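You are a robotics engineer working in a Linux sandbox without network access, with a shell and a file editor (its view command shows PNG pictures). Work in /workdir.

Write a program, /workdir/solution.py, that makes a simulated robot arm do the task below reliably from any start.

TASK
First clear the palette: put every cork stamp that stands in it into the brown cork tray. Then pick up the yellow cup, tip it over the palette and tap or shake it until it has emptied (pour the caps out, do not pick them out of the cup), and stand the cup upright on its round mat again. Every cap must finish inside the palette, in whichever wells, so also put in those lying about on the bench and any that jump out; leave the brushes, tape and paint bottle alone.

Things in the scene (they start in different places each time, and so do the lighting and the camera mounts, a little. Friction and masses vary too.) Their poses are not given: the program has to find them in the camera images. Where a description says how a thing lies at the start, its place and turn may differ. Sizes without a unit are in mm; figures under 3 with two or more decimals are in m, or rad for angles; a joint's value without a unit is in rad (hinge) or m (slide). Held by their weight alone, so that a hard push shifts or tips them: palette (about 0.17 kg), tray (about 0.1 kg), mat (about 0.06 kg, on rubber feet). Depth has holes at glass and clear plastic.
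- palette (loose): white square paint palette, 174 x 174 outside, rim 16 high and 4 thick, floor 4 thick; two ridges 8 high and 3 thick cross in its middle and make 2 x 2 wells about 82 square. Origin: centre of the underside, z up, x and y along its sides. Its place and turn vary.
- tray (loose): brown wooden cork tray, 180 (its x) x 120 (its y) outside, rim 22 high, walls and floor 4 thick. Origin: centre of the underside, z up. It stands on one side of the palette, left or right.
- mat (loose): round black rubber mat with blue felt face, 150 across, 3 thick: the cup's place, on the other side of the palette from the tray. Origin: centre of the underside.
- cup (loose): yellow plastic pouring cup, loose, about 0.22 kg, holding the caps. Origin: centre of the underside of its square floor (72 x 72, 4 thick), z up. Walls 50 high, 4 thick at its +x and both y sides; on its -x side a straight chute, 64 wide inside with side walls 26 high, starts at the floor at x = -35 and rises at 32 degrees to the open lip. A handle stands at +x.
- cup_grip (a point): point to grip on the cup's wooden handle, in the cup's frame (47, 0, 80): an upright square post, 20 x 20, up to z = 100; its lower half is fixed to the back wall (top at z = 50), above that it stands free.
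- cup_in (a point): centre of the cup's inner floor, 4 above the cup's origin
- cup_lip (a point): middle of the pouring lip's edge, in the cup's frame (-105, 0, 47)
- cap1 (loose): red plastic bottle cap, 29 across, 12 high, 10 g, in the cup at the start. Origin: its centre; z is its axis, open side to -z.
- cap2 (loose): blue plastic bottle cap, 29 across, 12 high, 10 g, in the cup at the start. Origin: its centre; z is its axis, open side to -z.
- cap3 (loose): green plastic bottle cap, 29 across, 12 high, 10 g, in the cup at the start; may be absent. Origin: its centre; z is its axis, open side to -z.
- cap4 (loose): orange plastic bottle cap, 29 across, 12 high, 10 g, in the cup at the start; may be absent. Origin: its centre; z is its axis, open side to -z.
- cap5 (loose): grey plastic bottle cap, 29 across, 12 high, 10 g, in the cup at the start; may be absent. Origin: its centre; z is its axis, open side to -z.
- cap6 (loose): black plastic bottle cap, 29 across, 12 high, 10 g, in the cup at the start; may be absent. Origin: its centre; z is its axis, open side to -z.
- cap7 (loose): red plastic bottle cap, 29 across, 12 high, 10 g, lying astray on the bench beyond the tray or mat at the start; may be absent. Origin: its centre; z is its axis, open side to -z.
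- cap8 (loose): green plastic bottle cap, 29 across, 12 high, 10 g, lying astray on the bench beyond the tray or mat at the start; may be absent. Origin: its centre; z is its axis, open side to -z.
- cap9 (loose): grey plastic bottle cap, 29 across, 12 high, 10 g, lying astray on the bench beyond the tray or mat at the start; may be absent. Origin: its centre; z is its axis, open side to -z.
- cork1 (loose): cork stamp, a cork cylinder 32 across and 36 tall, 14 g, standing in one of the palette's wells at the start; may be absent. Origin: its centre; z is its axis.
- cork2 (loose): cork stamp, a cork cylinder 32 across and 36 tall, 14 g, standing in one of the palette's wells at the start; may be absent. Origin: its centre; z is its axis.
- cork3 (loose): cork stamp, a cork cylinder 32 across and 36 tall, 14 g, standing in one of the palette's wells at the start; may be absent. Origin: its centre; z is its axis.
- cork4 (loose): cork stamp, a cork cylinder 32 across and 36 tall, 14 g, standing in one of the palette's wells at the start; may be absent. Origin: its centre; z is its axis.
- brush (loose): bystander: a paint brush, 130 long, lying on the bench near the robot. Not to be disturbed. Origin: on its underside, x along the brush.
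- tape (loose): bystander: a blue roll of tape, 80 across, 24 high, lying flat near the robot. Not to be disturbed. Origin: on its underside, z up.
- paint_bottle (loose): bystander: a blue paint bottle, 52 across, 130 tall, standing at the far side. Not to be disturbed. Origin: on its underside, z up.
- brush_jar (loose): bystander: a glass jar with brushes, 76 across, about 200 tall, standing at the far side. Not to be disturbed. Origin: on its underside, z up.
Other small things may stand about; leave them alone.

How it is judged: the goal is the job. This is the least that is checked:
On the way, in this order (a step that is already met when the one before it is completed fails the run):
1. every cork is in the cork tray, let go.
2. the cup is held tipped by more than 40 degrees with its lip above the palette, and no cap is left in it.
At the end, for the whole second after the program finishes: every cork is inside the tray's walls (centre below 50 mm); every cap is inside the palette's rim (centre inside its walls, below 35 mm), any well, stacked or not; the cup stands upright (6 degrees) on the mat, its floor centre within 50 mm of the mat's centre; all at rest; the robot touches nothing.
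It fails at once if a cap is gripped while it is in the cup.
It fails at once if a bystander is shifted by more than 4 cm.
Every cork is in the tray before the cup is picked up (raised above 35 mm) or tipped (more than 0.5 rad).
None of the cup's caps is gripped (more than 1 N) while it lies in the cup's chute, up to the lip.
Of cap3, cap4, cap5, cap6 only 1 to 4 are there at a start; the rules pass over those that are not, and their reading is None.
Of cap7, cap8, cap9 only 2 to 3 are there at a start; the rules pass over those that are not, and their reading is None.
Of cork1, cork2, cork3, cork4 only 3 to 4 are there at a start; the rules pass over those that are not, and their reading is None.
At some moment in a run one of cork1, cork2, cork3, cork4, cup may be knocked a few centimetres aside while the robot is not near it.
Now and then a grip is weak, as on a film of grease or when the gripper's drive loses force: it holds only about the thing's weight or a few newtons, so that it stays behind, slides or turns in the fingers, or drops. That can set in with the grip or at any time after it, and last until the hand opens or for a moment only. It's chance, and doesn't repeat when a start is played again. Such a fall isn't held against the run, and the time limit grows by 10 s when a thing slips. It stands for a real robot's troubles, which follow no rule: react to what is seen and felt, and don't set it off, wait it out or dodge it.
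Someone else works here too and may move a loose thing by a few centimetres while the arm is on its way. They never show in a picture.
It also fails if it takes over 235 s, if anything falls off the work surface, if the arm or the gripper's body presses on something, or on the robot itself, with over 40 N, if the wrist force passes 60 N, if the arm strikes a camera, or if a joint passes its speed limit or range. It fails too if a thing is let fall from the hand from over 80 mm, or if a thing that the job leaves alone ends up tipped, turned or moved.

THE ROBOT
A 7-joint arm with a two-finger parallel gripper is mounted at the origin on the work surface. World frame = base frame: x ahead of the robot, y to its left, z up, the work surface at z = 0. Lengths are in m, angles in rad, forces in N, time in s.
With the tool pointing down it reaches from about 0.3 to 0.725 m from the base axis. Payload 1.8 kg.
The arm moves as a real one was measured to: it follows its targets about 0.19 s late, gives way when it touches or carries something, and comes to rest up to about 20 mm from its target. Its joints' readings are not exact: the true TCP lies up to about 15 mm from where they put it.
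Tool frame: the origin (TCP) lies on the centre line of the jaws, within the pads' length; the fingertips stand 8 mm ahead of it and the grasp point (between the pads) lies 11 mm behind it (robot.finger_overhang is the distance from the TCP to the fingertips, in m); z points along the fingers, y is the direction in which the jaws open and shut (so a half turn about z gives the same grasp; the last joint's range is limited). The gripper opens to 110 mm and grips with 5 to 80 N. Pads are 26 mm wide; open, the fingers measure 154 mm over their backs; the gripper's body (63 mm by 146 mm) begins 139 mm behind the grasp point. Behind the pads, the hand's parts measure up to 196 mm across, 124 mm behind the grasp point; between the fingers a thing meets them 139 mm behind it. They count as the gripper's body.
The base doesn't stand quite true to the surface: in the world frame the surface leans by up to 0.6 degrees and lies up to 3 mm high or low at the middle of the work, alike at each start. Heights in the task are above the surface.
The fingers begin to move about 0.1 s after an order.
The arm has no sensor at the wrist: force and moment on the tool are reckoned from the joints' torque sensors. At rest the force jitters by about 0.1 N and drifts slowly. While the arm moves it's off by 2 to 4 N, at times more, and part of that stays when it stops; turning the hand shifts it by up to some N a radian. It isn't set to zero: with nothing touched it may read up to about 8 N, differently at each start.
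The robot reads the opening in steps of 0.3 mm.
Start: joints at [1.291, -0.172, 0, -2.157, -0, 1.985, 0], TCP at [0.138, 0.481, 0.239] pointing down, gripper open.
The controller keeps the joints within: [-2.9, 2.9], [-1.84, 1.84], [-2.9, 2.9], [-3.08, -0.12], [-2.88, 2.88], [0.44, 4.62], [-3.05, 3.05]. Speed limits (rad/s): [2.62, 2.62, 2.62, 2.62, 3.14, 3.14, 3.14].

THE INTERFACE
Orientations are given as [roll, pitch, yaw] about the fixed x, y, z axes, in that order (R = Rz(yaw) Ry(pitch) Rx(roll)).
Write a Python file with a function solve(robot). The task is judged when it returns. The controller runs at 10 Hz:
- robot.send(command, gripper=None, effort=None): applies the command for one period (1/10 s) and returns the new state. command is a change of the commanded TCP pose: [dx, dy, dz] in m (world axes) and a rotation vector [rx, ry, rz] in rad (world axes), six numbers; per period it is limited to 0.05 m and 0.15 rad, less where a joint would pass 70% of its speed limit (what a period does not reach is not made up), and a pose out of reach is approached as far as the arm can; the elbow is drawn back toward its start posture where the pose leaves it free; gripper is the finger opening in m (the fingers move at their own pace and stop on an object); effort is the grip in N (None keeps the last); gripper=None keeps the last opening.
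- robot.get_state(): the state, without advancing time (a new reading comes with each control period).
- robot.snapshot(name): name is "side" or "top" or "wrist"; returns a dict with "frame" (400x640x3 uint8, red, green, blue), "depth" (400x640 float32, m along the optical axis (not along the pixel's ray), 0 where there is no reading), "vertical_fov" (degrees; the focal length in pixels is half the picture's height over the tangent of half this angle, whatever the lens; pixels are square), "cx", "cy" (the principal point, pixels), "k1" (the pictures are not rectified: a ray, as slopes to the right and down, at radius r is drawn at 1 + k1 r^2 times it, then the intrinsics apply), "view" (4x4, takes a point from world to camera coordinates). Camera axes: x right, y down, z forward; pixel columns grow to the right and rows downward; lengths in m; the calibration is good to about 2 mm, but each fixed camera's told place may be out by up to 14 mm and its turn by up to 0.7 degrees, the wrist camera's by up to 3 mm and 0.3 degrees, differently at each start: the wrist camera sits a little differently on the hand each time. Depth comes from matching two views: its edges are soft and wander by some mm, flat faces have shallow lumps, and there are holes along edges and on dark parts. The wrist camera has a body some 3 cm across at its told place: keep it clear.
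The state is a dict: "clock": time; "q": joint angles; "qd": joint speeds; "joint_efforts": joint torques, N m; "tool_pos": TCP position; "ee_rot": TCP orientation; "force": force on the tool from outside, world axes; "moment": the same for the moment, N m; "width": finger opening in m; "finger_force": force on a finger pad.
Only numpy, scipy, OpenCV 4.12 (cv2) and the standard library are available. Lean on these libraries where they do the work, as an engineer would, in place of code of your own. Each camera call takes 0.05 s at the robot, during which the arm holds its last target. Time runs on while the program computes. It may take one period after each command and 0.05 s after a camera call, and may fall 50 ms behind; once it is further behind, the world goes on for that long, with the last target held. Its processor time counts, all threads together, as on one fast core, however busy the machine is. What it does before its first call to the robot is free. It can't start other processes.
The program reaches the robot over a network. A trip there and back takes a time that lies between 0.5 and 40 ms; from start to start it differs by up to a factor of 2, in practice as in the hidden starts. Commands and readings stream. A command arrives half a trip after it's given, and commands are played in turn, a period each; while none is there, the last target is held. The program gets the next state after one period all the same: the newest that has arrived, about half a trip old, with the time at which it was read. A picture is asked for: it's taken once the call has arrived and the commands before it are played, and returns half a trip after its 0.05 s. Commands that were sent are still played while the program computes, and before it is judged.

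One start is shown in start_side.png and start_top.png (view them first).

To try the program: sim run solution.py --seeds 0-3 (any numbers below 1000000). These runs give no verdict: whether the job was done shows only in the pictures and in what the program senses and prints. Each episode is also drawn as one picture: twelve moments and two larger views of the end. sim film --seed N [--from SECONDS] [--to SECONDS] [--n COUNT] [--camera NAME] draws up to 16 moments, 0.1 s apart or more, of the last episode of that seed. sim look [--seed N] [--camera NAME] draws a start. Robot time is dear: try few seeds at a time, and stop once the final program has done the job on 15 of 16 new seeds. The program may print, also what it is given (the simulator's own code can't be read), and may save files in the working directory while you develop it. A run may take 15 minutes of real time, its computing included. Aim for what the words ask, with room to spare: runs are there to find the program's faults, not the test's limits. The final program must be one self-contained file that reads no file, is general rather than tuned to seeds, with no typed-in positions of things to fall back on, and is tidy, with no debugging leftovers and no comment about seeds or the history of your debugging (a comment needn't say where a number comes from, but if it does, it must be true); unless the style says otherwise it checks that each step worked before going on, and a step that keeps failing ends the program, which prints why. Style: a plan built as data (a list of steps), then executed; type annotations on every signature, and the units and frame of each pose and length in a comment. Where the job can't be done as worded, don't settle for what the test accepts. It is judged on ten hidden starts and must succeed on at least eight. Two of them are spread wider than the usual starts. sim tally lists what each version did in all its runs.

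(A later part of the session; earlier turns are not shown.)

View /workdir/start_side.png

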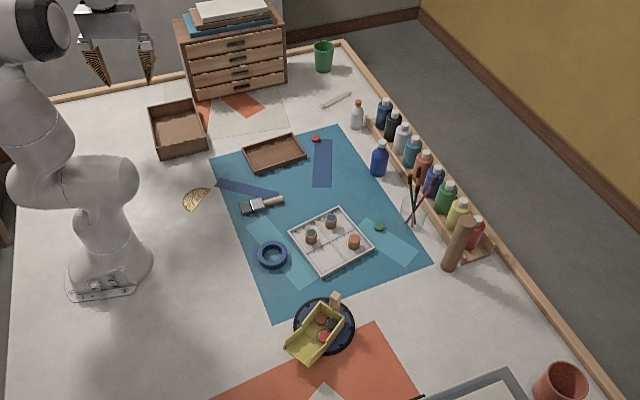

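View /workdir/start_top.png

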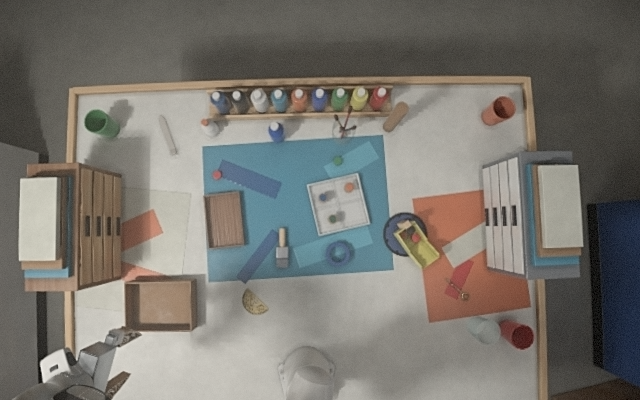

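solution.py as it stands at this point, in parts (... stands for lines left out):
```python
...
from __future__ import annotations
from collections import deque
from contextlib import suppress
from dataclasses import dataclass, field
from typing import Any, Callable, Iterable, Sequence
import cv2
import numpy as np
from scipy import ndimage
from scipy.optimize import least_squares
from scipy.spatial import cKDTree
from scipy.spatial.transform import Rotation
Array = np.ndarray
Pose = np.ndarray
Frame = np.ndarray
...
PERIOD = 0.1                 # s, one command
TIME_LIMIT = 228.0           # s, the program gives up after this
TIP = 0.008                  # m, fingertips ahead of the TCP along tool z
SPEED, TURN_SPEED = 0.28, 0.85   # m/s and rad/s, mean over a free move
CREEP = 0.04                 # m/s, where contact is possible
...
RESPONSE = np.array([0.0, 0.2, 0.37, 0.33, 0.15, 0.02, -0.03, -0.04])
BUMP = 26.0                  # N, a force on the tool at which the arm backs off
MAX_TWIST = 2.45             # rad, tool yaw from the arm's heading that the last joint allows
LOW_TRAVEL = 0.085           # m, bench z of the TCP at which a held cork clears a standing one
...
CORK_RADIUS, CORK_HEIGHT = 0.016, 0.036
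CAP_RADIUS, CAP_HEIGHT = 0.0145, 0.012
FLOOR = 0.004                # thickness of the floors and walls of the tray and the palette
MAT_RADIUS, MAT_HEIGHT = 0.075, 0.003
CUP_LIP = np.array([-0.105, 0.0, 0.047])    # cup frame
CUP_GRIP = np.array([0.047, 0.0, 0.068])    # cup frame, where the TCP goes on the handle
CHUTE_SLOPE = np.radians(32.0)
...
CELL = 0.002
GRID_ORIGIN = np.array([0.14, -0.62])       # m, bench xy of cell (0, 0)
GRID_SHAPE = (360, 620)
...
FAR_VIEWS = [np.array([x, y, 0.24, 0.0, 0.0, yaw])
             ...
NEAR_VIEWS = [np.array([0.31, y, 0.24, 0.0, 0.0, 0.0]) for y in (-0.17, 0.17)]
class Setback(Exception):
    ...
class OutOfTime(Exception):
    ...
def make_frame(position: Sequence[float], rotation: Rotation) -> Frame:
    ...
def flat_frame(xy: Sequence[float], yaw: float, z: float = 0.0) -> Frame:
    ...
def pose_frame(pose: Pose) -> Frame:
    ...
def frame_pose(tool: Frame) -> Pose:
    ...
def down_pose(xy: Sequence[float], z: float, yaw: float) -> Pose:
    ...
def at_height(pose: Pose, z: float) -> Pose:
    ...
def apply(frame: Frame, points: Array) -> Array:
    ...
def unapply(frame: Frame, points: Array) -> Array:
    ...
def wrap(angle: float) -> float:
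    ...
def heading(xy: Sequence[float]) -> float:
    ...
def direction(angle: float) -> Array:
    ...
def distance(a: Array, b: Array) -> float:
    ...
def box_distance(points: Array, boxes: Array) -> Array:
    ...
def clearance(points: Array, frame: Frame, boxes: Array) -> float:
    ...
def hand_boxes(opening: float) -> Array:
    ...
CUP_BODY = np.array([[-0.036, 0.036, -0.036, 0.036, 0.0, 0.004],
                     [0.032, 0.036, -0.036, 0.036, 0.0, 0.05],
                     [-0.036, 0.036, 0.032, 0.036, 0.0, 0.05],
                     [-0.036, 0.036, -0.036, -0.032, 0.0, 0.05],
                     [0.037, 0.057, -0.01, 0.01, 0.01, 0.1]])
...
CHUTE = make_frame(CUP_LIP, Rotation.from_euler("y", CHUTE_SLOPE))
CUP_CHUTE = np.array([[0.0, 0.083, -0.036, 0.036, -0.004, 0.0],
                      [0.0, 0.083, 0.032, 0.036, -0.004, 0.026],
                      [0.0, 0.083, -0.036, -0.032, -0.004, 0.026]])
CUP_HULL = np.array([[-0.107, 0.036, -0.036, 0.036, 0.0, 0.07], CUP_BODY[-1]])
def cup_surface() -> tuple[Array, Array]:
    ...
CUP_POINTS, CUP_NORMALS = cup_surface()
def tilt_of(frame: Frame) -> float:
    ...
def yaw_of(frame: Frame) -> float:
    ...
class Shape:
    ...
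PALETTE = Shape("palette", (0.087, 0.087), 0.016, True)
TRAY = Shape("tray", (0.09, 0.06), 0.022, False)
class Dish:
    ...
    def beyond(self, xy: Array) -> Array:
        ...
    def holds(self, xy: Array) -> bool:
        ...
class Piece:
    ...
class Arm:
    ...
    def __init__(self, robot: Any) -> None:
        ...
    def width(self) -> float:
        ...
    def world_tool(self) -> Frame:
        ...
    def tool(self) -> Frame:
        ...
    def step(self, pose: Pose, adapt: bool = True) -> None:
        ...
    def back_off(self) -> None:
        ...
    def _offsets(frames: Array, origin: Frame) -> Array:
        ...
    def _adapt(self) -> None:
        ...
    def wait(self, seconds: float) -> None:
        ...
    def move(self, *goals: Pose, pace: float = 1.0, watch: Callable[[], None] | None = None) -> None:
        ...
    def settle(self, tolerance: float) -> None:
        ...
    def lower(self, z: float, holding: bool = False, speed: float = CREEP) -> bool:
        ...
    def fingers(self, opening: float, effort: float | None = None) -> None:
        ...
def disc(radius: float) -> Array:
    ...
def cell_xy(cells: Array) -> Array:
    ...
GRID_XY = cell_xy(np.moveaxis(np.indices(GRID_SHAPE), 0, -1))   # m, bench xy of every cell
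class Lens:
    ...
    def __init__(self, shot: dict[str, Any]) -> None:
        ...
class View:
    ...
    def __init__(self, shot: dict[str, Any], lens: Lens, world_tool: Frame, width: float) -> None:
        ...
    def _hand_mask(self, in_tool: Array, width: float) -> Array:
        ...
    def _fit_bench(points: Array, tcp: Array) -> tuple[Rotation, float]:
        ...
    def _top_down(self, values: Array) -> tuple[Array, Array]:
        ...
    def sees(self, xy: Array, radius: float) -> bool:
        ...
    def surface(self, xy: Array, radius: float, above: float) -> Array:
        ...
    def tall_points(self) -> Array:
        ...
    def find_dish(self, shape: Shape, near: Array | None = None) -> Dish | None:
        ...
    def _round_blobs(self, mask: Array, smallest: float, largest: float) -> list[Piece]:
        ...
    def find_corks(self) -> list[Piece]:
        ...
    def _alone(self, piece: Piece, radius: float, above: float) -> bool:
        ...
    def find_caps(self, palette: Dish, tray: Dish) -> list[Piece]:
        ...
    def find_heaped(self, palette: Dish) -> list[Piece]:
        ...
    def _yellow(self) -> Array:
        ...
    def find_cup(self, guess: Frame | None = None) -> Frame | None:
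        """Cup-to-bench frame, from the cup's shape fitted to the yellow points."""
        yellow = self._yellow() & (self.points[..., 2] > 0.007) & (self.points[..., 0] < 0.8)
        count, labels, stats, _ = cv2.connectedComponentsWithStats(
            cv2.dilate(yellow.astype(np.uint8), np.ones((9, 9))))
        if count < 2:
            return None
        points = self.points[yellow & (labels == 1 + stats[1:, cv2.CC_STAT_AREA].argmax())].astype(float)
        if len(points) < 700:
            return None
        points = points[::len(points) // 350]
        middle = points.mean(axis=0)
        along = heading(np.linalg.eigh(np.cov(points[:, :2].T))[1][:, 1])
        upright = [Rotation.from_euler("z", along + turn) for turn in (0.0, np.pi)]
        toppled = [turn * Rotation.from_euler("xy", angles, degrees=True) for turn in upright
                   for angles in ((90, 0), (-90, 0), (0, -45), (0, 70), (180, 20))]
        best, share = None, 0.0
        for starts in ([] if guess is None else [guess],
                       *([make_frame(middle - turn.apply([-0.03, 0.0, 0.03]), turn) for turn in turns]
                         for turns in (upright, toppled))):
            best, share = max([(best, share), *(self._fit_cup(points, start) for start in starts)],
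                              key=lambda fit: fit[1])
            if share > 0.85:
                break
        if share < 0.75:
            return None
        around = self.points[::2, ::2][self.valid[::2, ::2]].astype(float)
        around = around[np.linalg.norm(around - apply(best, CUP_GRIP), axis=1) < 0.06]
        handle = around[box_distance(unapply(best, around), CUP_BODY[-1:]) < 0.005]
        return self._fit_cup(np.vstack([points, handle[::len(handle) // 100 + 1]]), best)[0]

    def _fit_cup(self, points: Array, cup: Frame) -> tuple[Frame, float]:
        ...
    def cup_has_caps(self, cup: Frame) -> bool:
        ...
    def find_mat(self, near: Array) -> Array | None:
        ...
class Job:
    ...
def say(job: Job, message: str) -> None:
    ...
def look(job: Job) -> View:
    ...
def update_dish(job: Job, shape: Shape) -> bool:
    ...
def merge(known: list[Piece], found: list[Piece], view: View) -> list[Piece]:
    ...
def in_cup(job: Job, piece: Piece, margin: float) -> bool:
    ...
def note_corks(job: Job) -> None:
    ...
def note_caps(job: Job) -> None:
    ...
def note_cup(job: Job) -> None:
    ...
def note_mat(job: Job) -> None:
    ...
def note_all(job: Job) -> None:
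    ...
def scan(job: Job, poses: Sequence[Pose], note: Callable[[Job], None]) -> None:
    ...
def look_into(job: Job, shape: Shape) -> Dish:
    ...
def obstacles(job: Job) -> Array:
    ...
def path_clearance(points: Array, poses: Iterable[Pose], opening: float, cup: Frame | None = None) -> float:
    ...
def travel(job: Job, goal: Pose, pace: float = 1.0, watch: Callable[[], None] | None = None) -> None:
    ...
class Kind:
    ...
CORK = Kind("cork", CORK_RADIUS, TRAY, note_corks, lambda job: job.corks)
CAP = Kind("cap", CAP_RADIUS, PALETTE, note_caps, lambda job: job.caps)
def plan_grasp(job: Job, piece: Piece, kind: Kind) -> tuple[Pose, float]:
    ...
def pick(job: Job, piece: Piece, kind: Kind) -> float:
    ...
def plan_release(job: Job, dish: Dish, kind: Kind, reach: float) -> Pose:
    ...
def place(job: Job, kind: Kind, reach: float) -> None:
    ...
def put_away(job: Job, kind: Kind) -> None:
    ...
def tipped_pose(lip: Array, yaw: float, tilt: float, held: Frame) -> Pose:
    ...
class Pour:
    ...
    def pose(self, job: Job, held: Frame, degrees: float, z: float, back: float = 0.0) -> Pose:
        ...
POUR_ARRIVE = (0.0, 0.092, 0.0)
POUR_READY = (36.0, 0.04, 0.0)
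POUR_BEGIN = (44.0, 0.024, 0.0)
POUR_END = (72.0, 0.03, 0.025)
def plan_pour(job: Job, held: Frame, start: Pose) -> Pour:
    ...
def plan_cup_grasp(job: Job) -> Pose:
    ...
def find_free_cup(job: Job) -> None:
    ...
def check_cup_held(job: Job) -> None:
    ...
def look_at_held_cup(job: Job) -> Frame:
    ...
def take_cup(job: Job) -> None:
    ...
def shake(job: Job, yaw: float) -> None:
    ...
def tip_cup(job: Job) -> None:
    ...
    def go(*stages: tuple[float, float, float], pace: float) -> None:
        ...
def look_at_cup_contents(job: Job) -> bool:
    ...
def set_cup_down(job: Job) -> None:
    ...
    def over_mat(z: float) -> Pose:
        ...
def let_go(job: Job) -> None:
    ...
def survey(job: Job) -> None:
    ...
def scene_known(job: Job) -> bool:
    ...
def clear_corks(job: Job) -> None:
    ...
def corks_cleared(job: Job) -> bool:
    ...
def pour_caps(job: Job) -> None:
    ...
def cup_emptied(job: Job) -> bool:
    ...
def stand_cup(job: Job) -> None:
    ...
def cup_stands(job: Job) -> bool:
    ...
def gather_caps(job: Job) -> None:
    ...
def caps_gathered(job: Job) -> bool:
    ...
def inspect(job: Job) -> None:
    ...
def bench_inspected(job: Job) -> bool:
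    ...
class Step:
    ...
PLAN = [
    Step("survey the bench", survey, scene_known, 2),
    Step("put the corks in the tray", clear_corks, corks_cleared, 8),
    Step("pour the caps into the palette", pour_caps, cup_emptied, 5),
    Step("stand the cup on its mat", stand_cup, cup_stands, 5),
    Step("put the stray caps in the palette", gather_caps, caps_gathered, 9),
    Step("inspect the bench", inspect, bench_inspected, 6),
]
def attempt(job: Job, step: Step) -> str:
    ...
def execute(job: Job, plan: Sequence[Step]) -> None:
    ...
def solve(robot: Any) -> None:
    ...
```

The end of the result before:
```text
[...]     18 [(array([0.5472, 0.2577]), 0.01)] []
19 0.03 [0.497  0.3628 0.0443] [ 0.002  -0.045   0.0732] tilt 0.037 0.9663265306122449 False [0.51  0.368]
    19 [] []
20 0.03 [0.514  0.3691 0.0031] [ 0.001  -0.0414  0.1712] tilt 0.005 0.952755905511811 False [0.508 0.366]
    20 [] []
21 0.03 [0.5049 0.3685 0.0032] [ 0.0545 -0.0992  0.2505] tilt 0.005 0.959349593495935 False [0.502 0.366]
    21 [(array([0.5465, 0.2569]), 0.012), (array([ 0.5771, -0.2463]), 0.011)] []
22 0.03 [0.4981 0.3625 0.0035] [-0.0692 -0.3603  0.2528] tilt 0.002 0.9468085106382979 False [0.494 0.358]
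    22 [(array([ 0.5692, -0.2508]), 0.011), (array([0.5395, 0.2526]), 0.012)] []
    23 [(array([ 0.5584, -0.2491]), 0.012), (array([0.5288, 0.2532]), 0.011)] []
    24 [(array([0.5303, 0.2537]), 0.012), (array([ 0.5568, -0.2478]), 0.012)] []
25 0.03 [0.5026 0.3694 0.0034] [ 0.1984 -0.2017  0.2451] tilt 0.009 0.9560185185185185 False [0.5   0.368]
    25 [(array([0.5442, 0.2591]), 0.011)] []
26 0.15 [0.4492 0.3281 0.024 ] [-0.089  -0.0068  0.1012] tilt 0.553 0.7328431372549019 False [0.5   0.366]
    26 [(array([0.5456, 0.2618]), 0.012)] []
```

```bash
cd /workdir; sed -i 's/if share > 0.85:/if share > 0.91:/; s/if share < 0.75:/if share < 0.84:/; s/(0, -45), (0, 70)/(0, -35), (0, -80), (0, 70)/' solution.py; ./mkdev.sh; time sim run dev.py --seeds 1-3
```

```text
seed 1: ran (112.3 s, 4.19 s of it while the program computed)
  peaks (forces smoothed over 0.04 s; joint_speed as a share of its limit): {'wrist_N': 4.6, 'joint_speed': 0.44}; upsets: ['cork3 knocked at 41.8 s']
  printed:
    [  5.5 s] survey the bench: done
    [ 17.1 s] put a cork in the tray
    [ 28.2 s] put a cork in the tray
    [ 40.8 s] put a cork in the tray
    [ 52.5 s] put a cork in the tray
    [ 55.3 s] put the corks in the tray: done
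    [ 74.3 s] pour the caps into the palette: done
    [ 79.9 s] stand the cup on its mat: done
    [ 90.4 s] put a cap in the palette
    [101.5 s] put a cap in the palette
    [101.5 s] put the stray caps in the palette: done
    [110.7 s] inspect the bench: done
    [110.7 s] the job is done
    REC /workdir/data/r22113997.pkl
seed 2: stopped at 70.75 s: the arm or the gripper's body pressed on something with over 40 N (70.75 s, 2.37 s of it while the program computed)
  peaks (forces smoothed over 0.04 s; joint_speed as a share of its limit): {'wrist_N': 28.37, 'joint_speed': 0.65}; upsets: ['tray was moved 19 mm at 12.3 s', 'cup knocked at 47.5 s']
  printed:
    [  5.5 s] survey the bench: done
    [ 17.1 s] put a cork in the tray
    [ 28.6 s] put a cork in the tray
    [ 40.8 s] put a cork in the tray
    [ 44.5 s] put the corks in the tray: done
seed 3: stopped at 121.43 s: the program stopped with an error, or used up its computing time (121.43 s, 5.21 s of it while the program computed)
  peaks (forces smoothed over 0.04 s; joint_speed as a share of its limit): {'wrist_N': 12.32, 'joint_speed': 0.57}; upsets: ['tray was moved 25 mm at 4.8 s', 'cup knocked at 28.8 s']
  printed:
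    Traceback (most recent call last):
      File "/workdir/dev.py", line 1285, in solve
        n='/workdir/data/r%d.pkl'%int(time.time()*100%1e8); pickle.dump(rec,open(n,'wb')); print('REC',n)
                                                            ~~~~~~~~~~~^^^^^^^^^^^^^^^^^^
    OSError: [Errno 27] File too large
    [  5.5 s] survey the bench: done
    [ 17.0 s] put a cork in the tray
    [ 27.1 s] put a cork in the tray
    [ 37.7 s] put a cork in the tray
    [ 46.2 s] put the corks in the tray: the fingers came down on something beside the cork
    [ 50.9 s] put the corks in the tray: the fingers came down on something beside the cork
    [ 55.2 s] put the corks in the tray: the fingers came down on something beside the cork
    [ 65.9 s] put a cork in the tray
    [ 70.2 s] put the corks in the tray: the cork is no longer where it was seen
    [ 82.3 s] put the corks in the tray: the cork is no longer where it was seen
    [ 95.3 s] put the corks in the tray: the cork is no longer where it was seen
    [105.1 s] put the corks in the tray: cannot find the tray
    [121.3 s] put the corks in the tray: the check afterwards shows that there is more to do
    [121.3 s] giving up after 8 tries to put the corks in the tray; the last: the check afterwards shows that there is more to do
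seed 1 drawn, picture: /workdir/pics/film_8_1.png
seed 2 drawn, picture: /workdir/pics/film_8_2.png
seed 3 drawn, picture: /workdir/pics/film_8_3.png
3 run

real	2m43.605s
user	0m0.027s
sys	0m0.004s
```

```bash
cd /workdir; df -h . | tail -1; rm data/r*.pkl; cat > mkdev.sh <<'E'
#!/bin/bash
# solution + recorder -> dev.py
cat solution.py > dev.py
cat >> dev.py <<'P'

_solve=solve
def solve(robot):
    import pickle,traceback,time,os
    n='/workdir/data/r%d'%int(time.time()*1000%1e8); os.mkdir(n); print('REC',n)
    lf=open(n+'/log','wb',buffering=0);k=[0]
    class R:
        def send(s,c,gripper=None,effort=None):
            st=robot.send(c,gripper=gripper,effort=effort); lf.write(pickle.dumps((c,gripper,st,J[0].arm.pose.copy(),J[0].arm.bench_z,J[0].arm.trim.copy()))); return st
        def get_state(s): return robot.get_state()
        def snapshot(s,c):
            x=robot.snapshot(c); pickle.dump((x,robot.get_state()),open(n+'/s%03d'%k[0],'wb'));k[0]+=1; return x
    J=[]
    oi=Job.__init__
    def ini(self,*a,**k): oi(self,*a,**k); J.append(self)
    Job.__init__=ini
    try: _solve(R())
    except Exception: print(traceback.format_exc())
P
[ -n "$1" ] && cat $1 >> dev.py
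true
E
cat >> lib.py <<'E'
def load(n):
    import glob
    n='data/r%s'%n;f=open(n+'/log','rb');L=[]
    try:
        while 1:L.append(pickle.load(f))
    except EOFError: pass
    return {'log':L,'shots':[pickle.load(open(x,'rb')) for x in sorted(glob.glob(n+'/s*'))]}
E
sim film --seed 2 --from 56 --to 70.7 --n 16; sim film --seed 3 --from 38 --to 70 --n 16 --camera wrist
```

View /workdir/pics/film_8_1.png

View /workdir/pics/film_8_2.png

View /workdir/pics/film_8_3.png

```text
/dev/vda        252G  2.5G   79G   4% /
picture: /workdir/pics/part_1_2.png
picture: /workdir/pics/part_2_3.png
```

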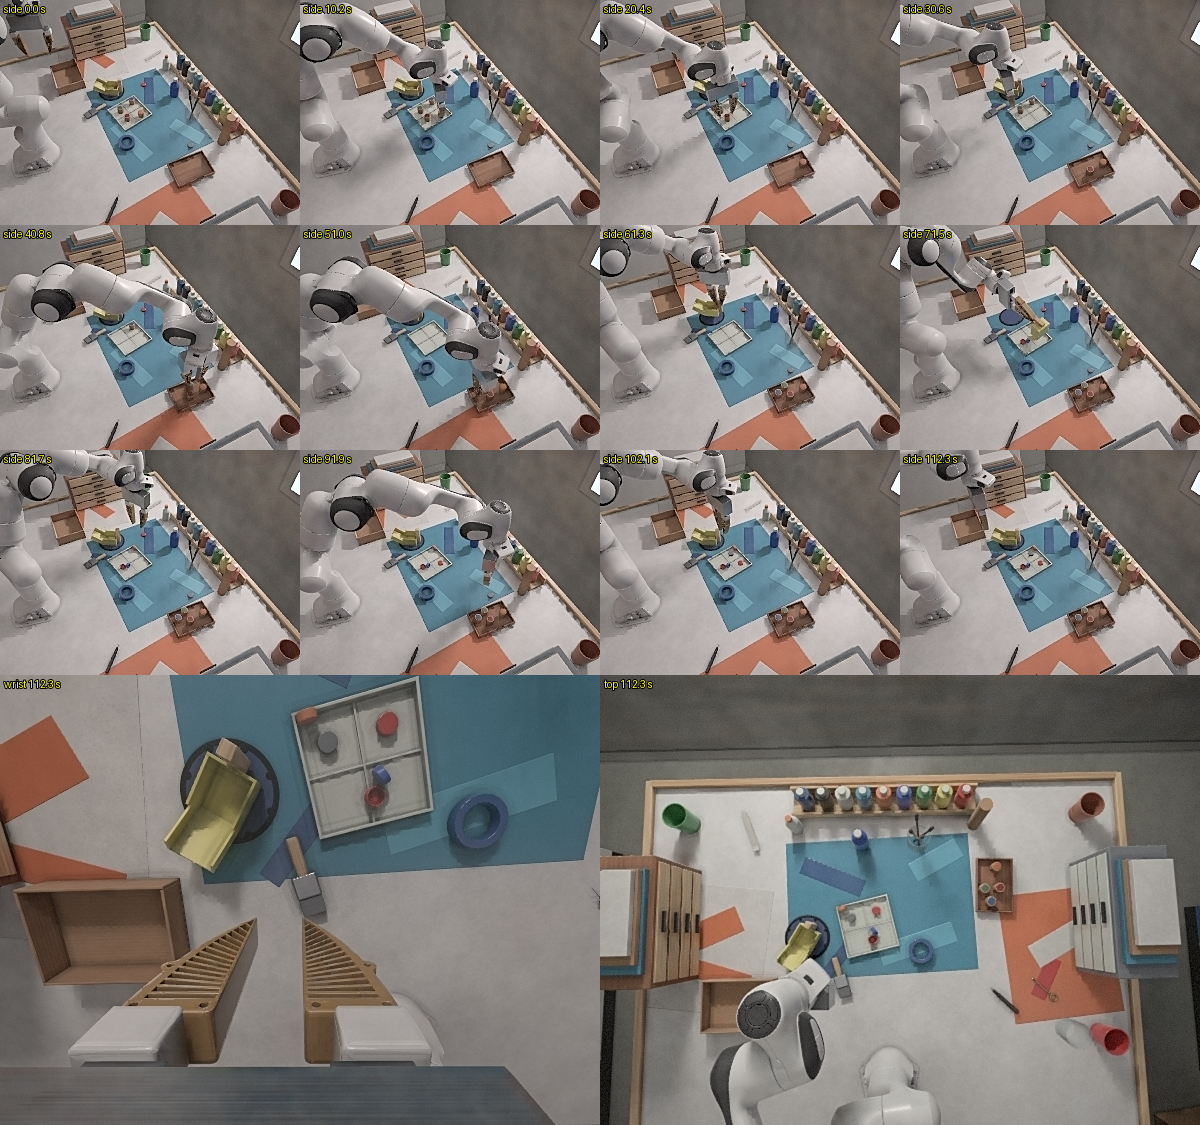

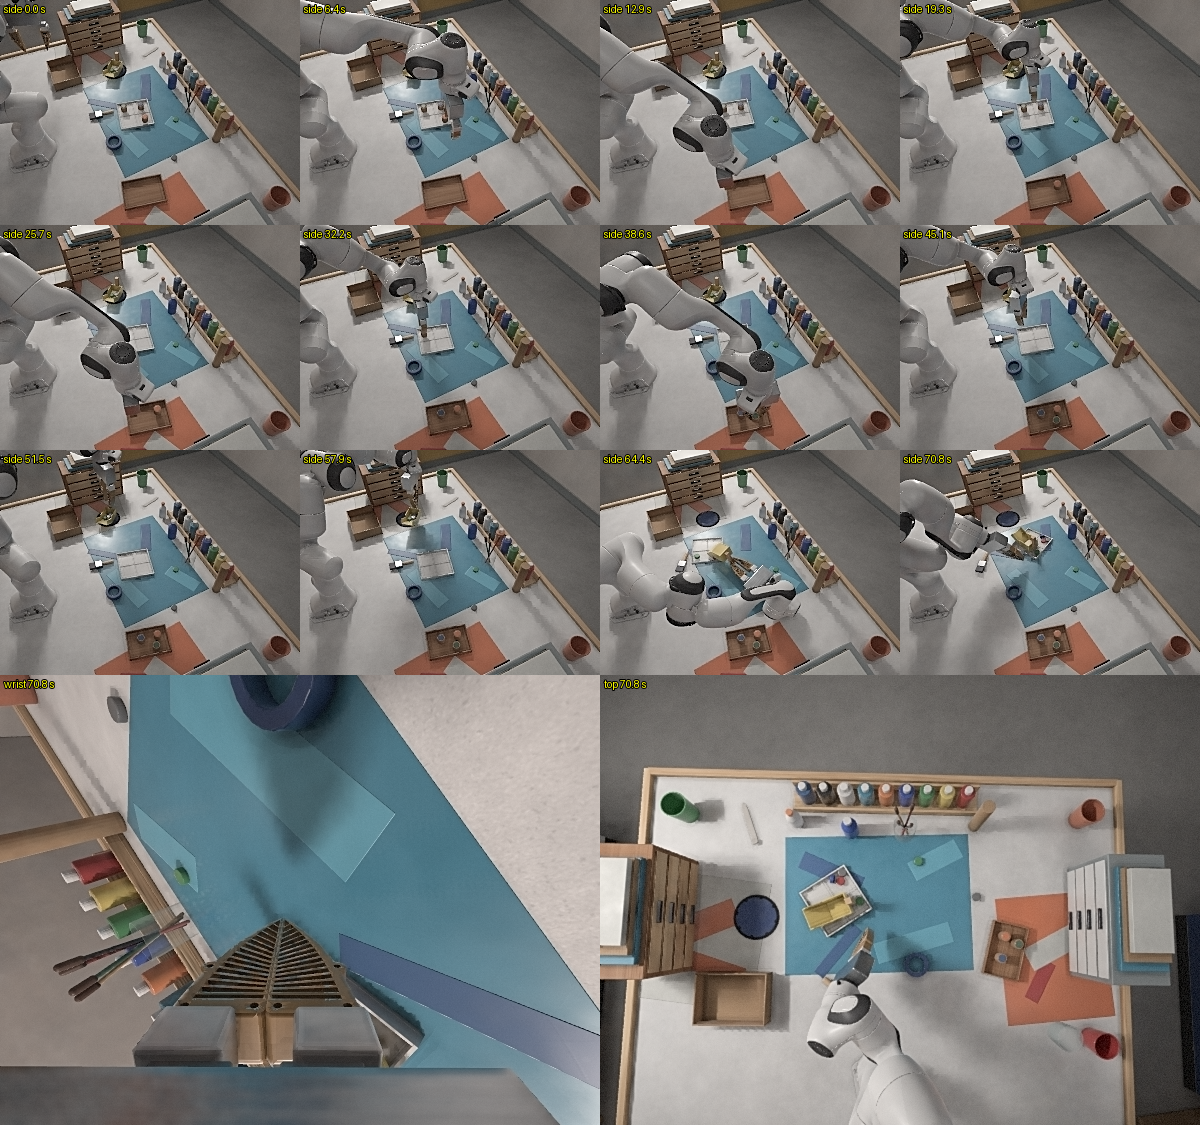

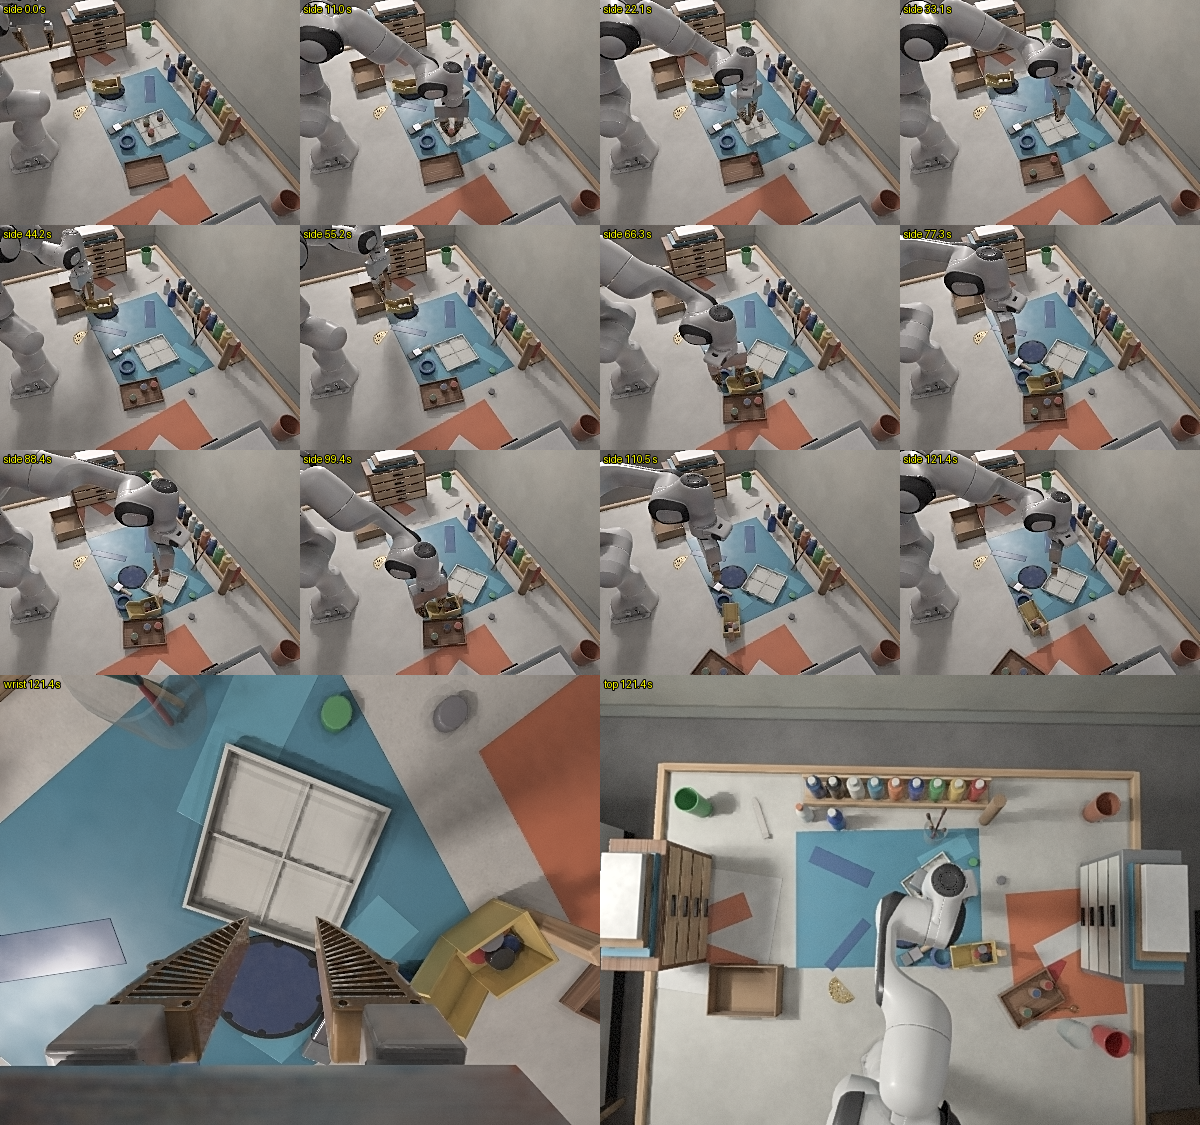

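View /workdir/pics/part_1_2.png

```bash
cd /workdir; sim film --seed 2 --from 46 --to 63 --n 16 --camera wrist
```

View /workdir/pics/part_3_2.png

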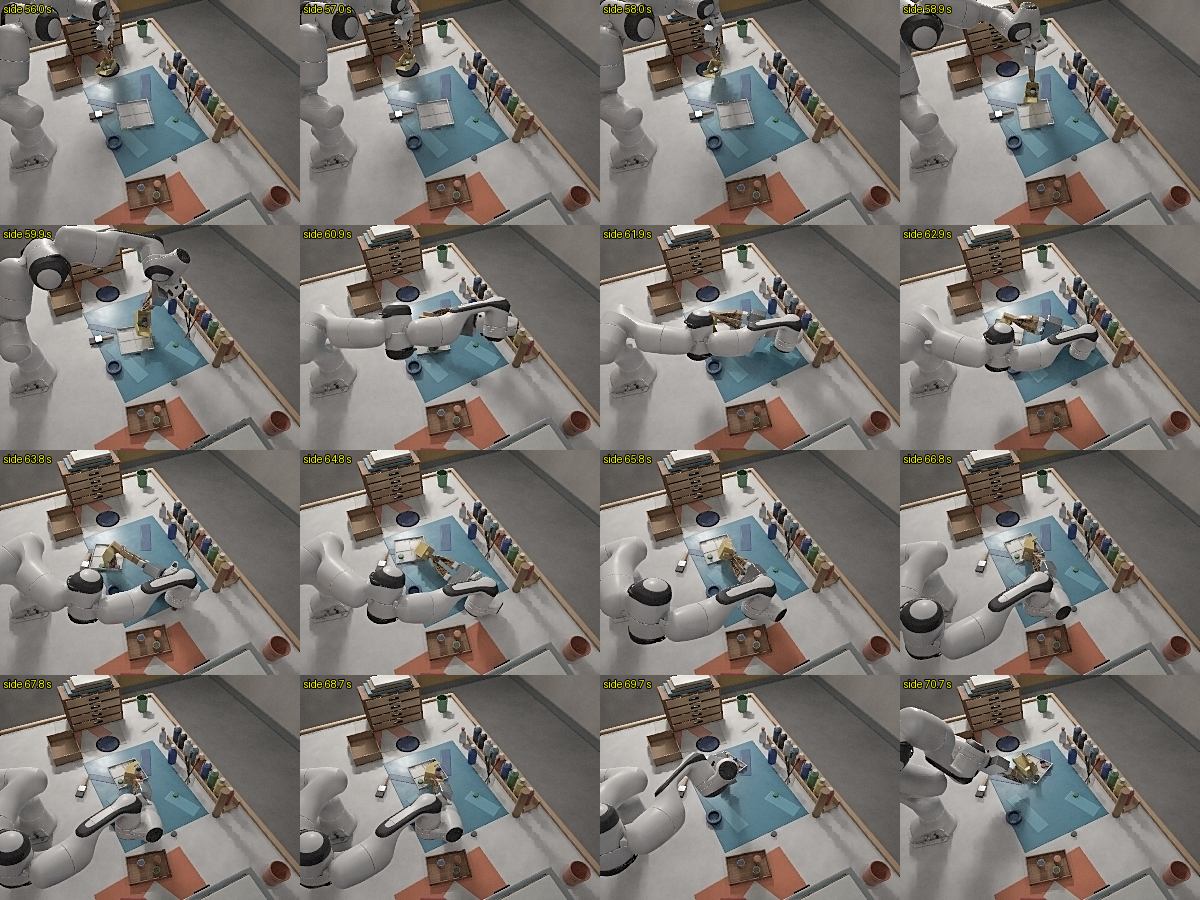

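```text
picture: /workdir/pics/part_3_2.png
```

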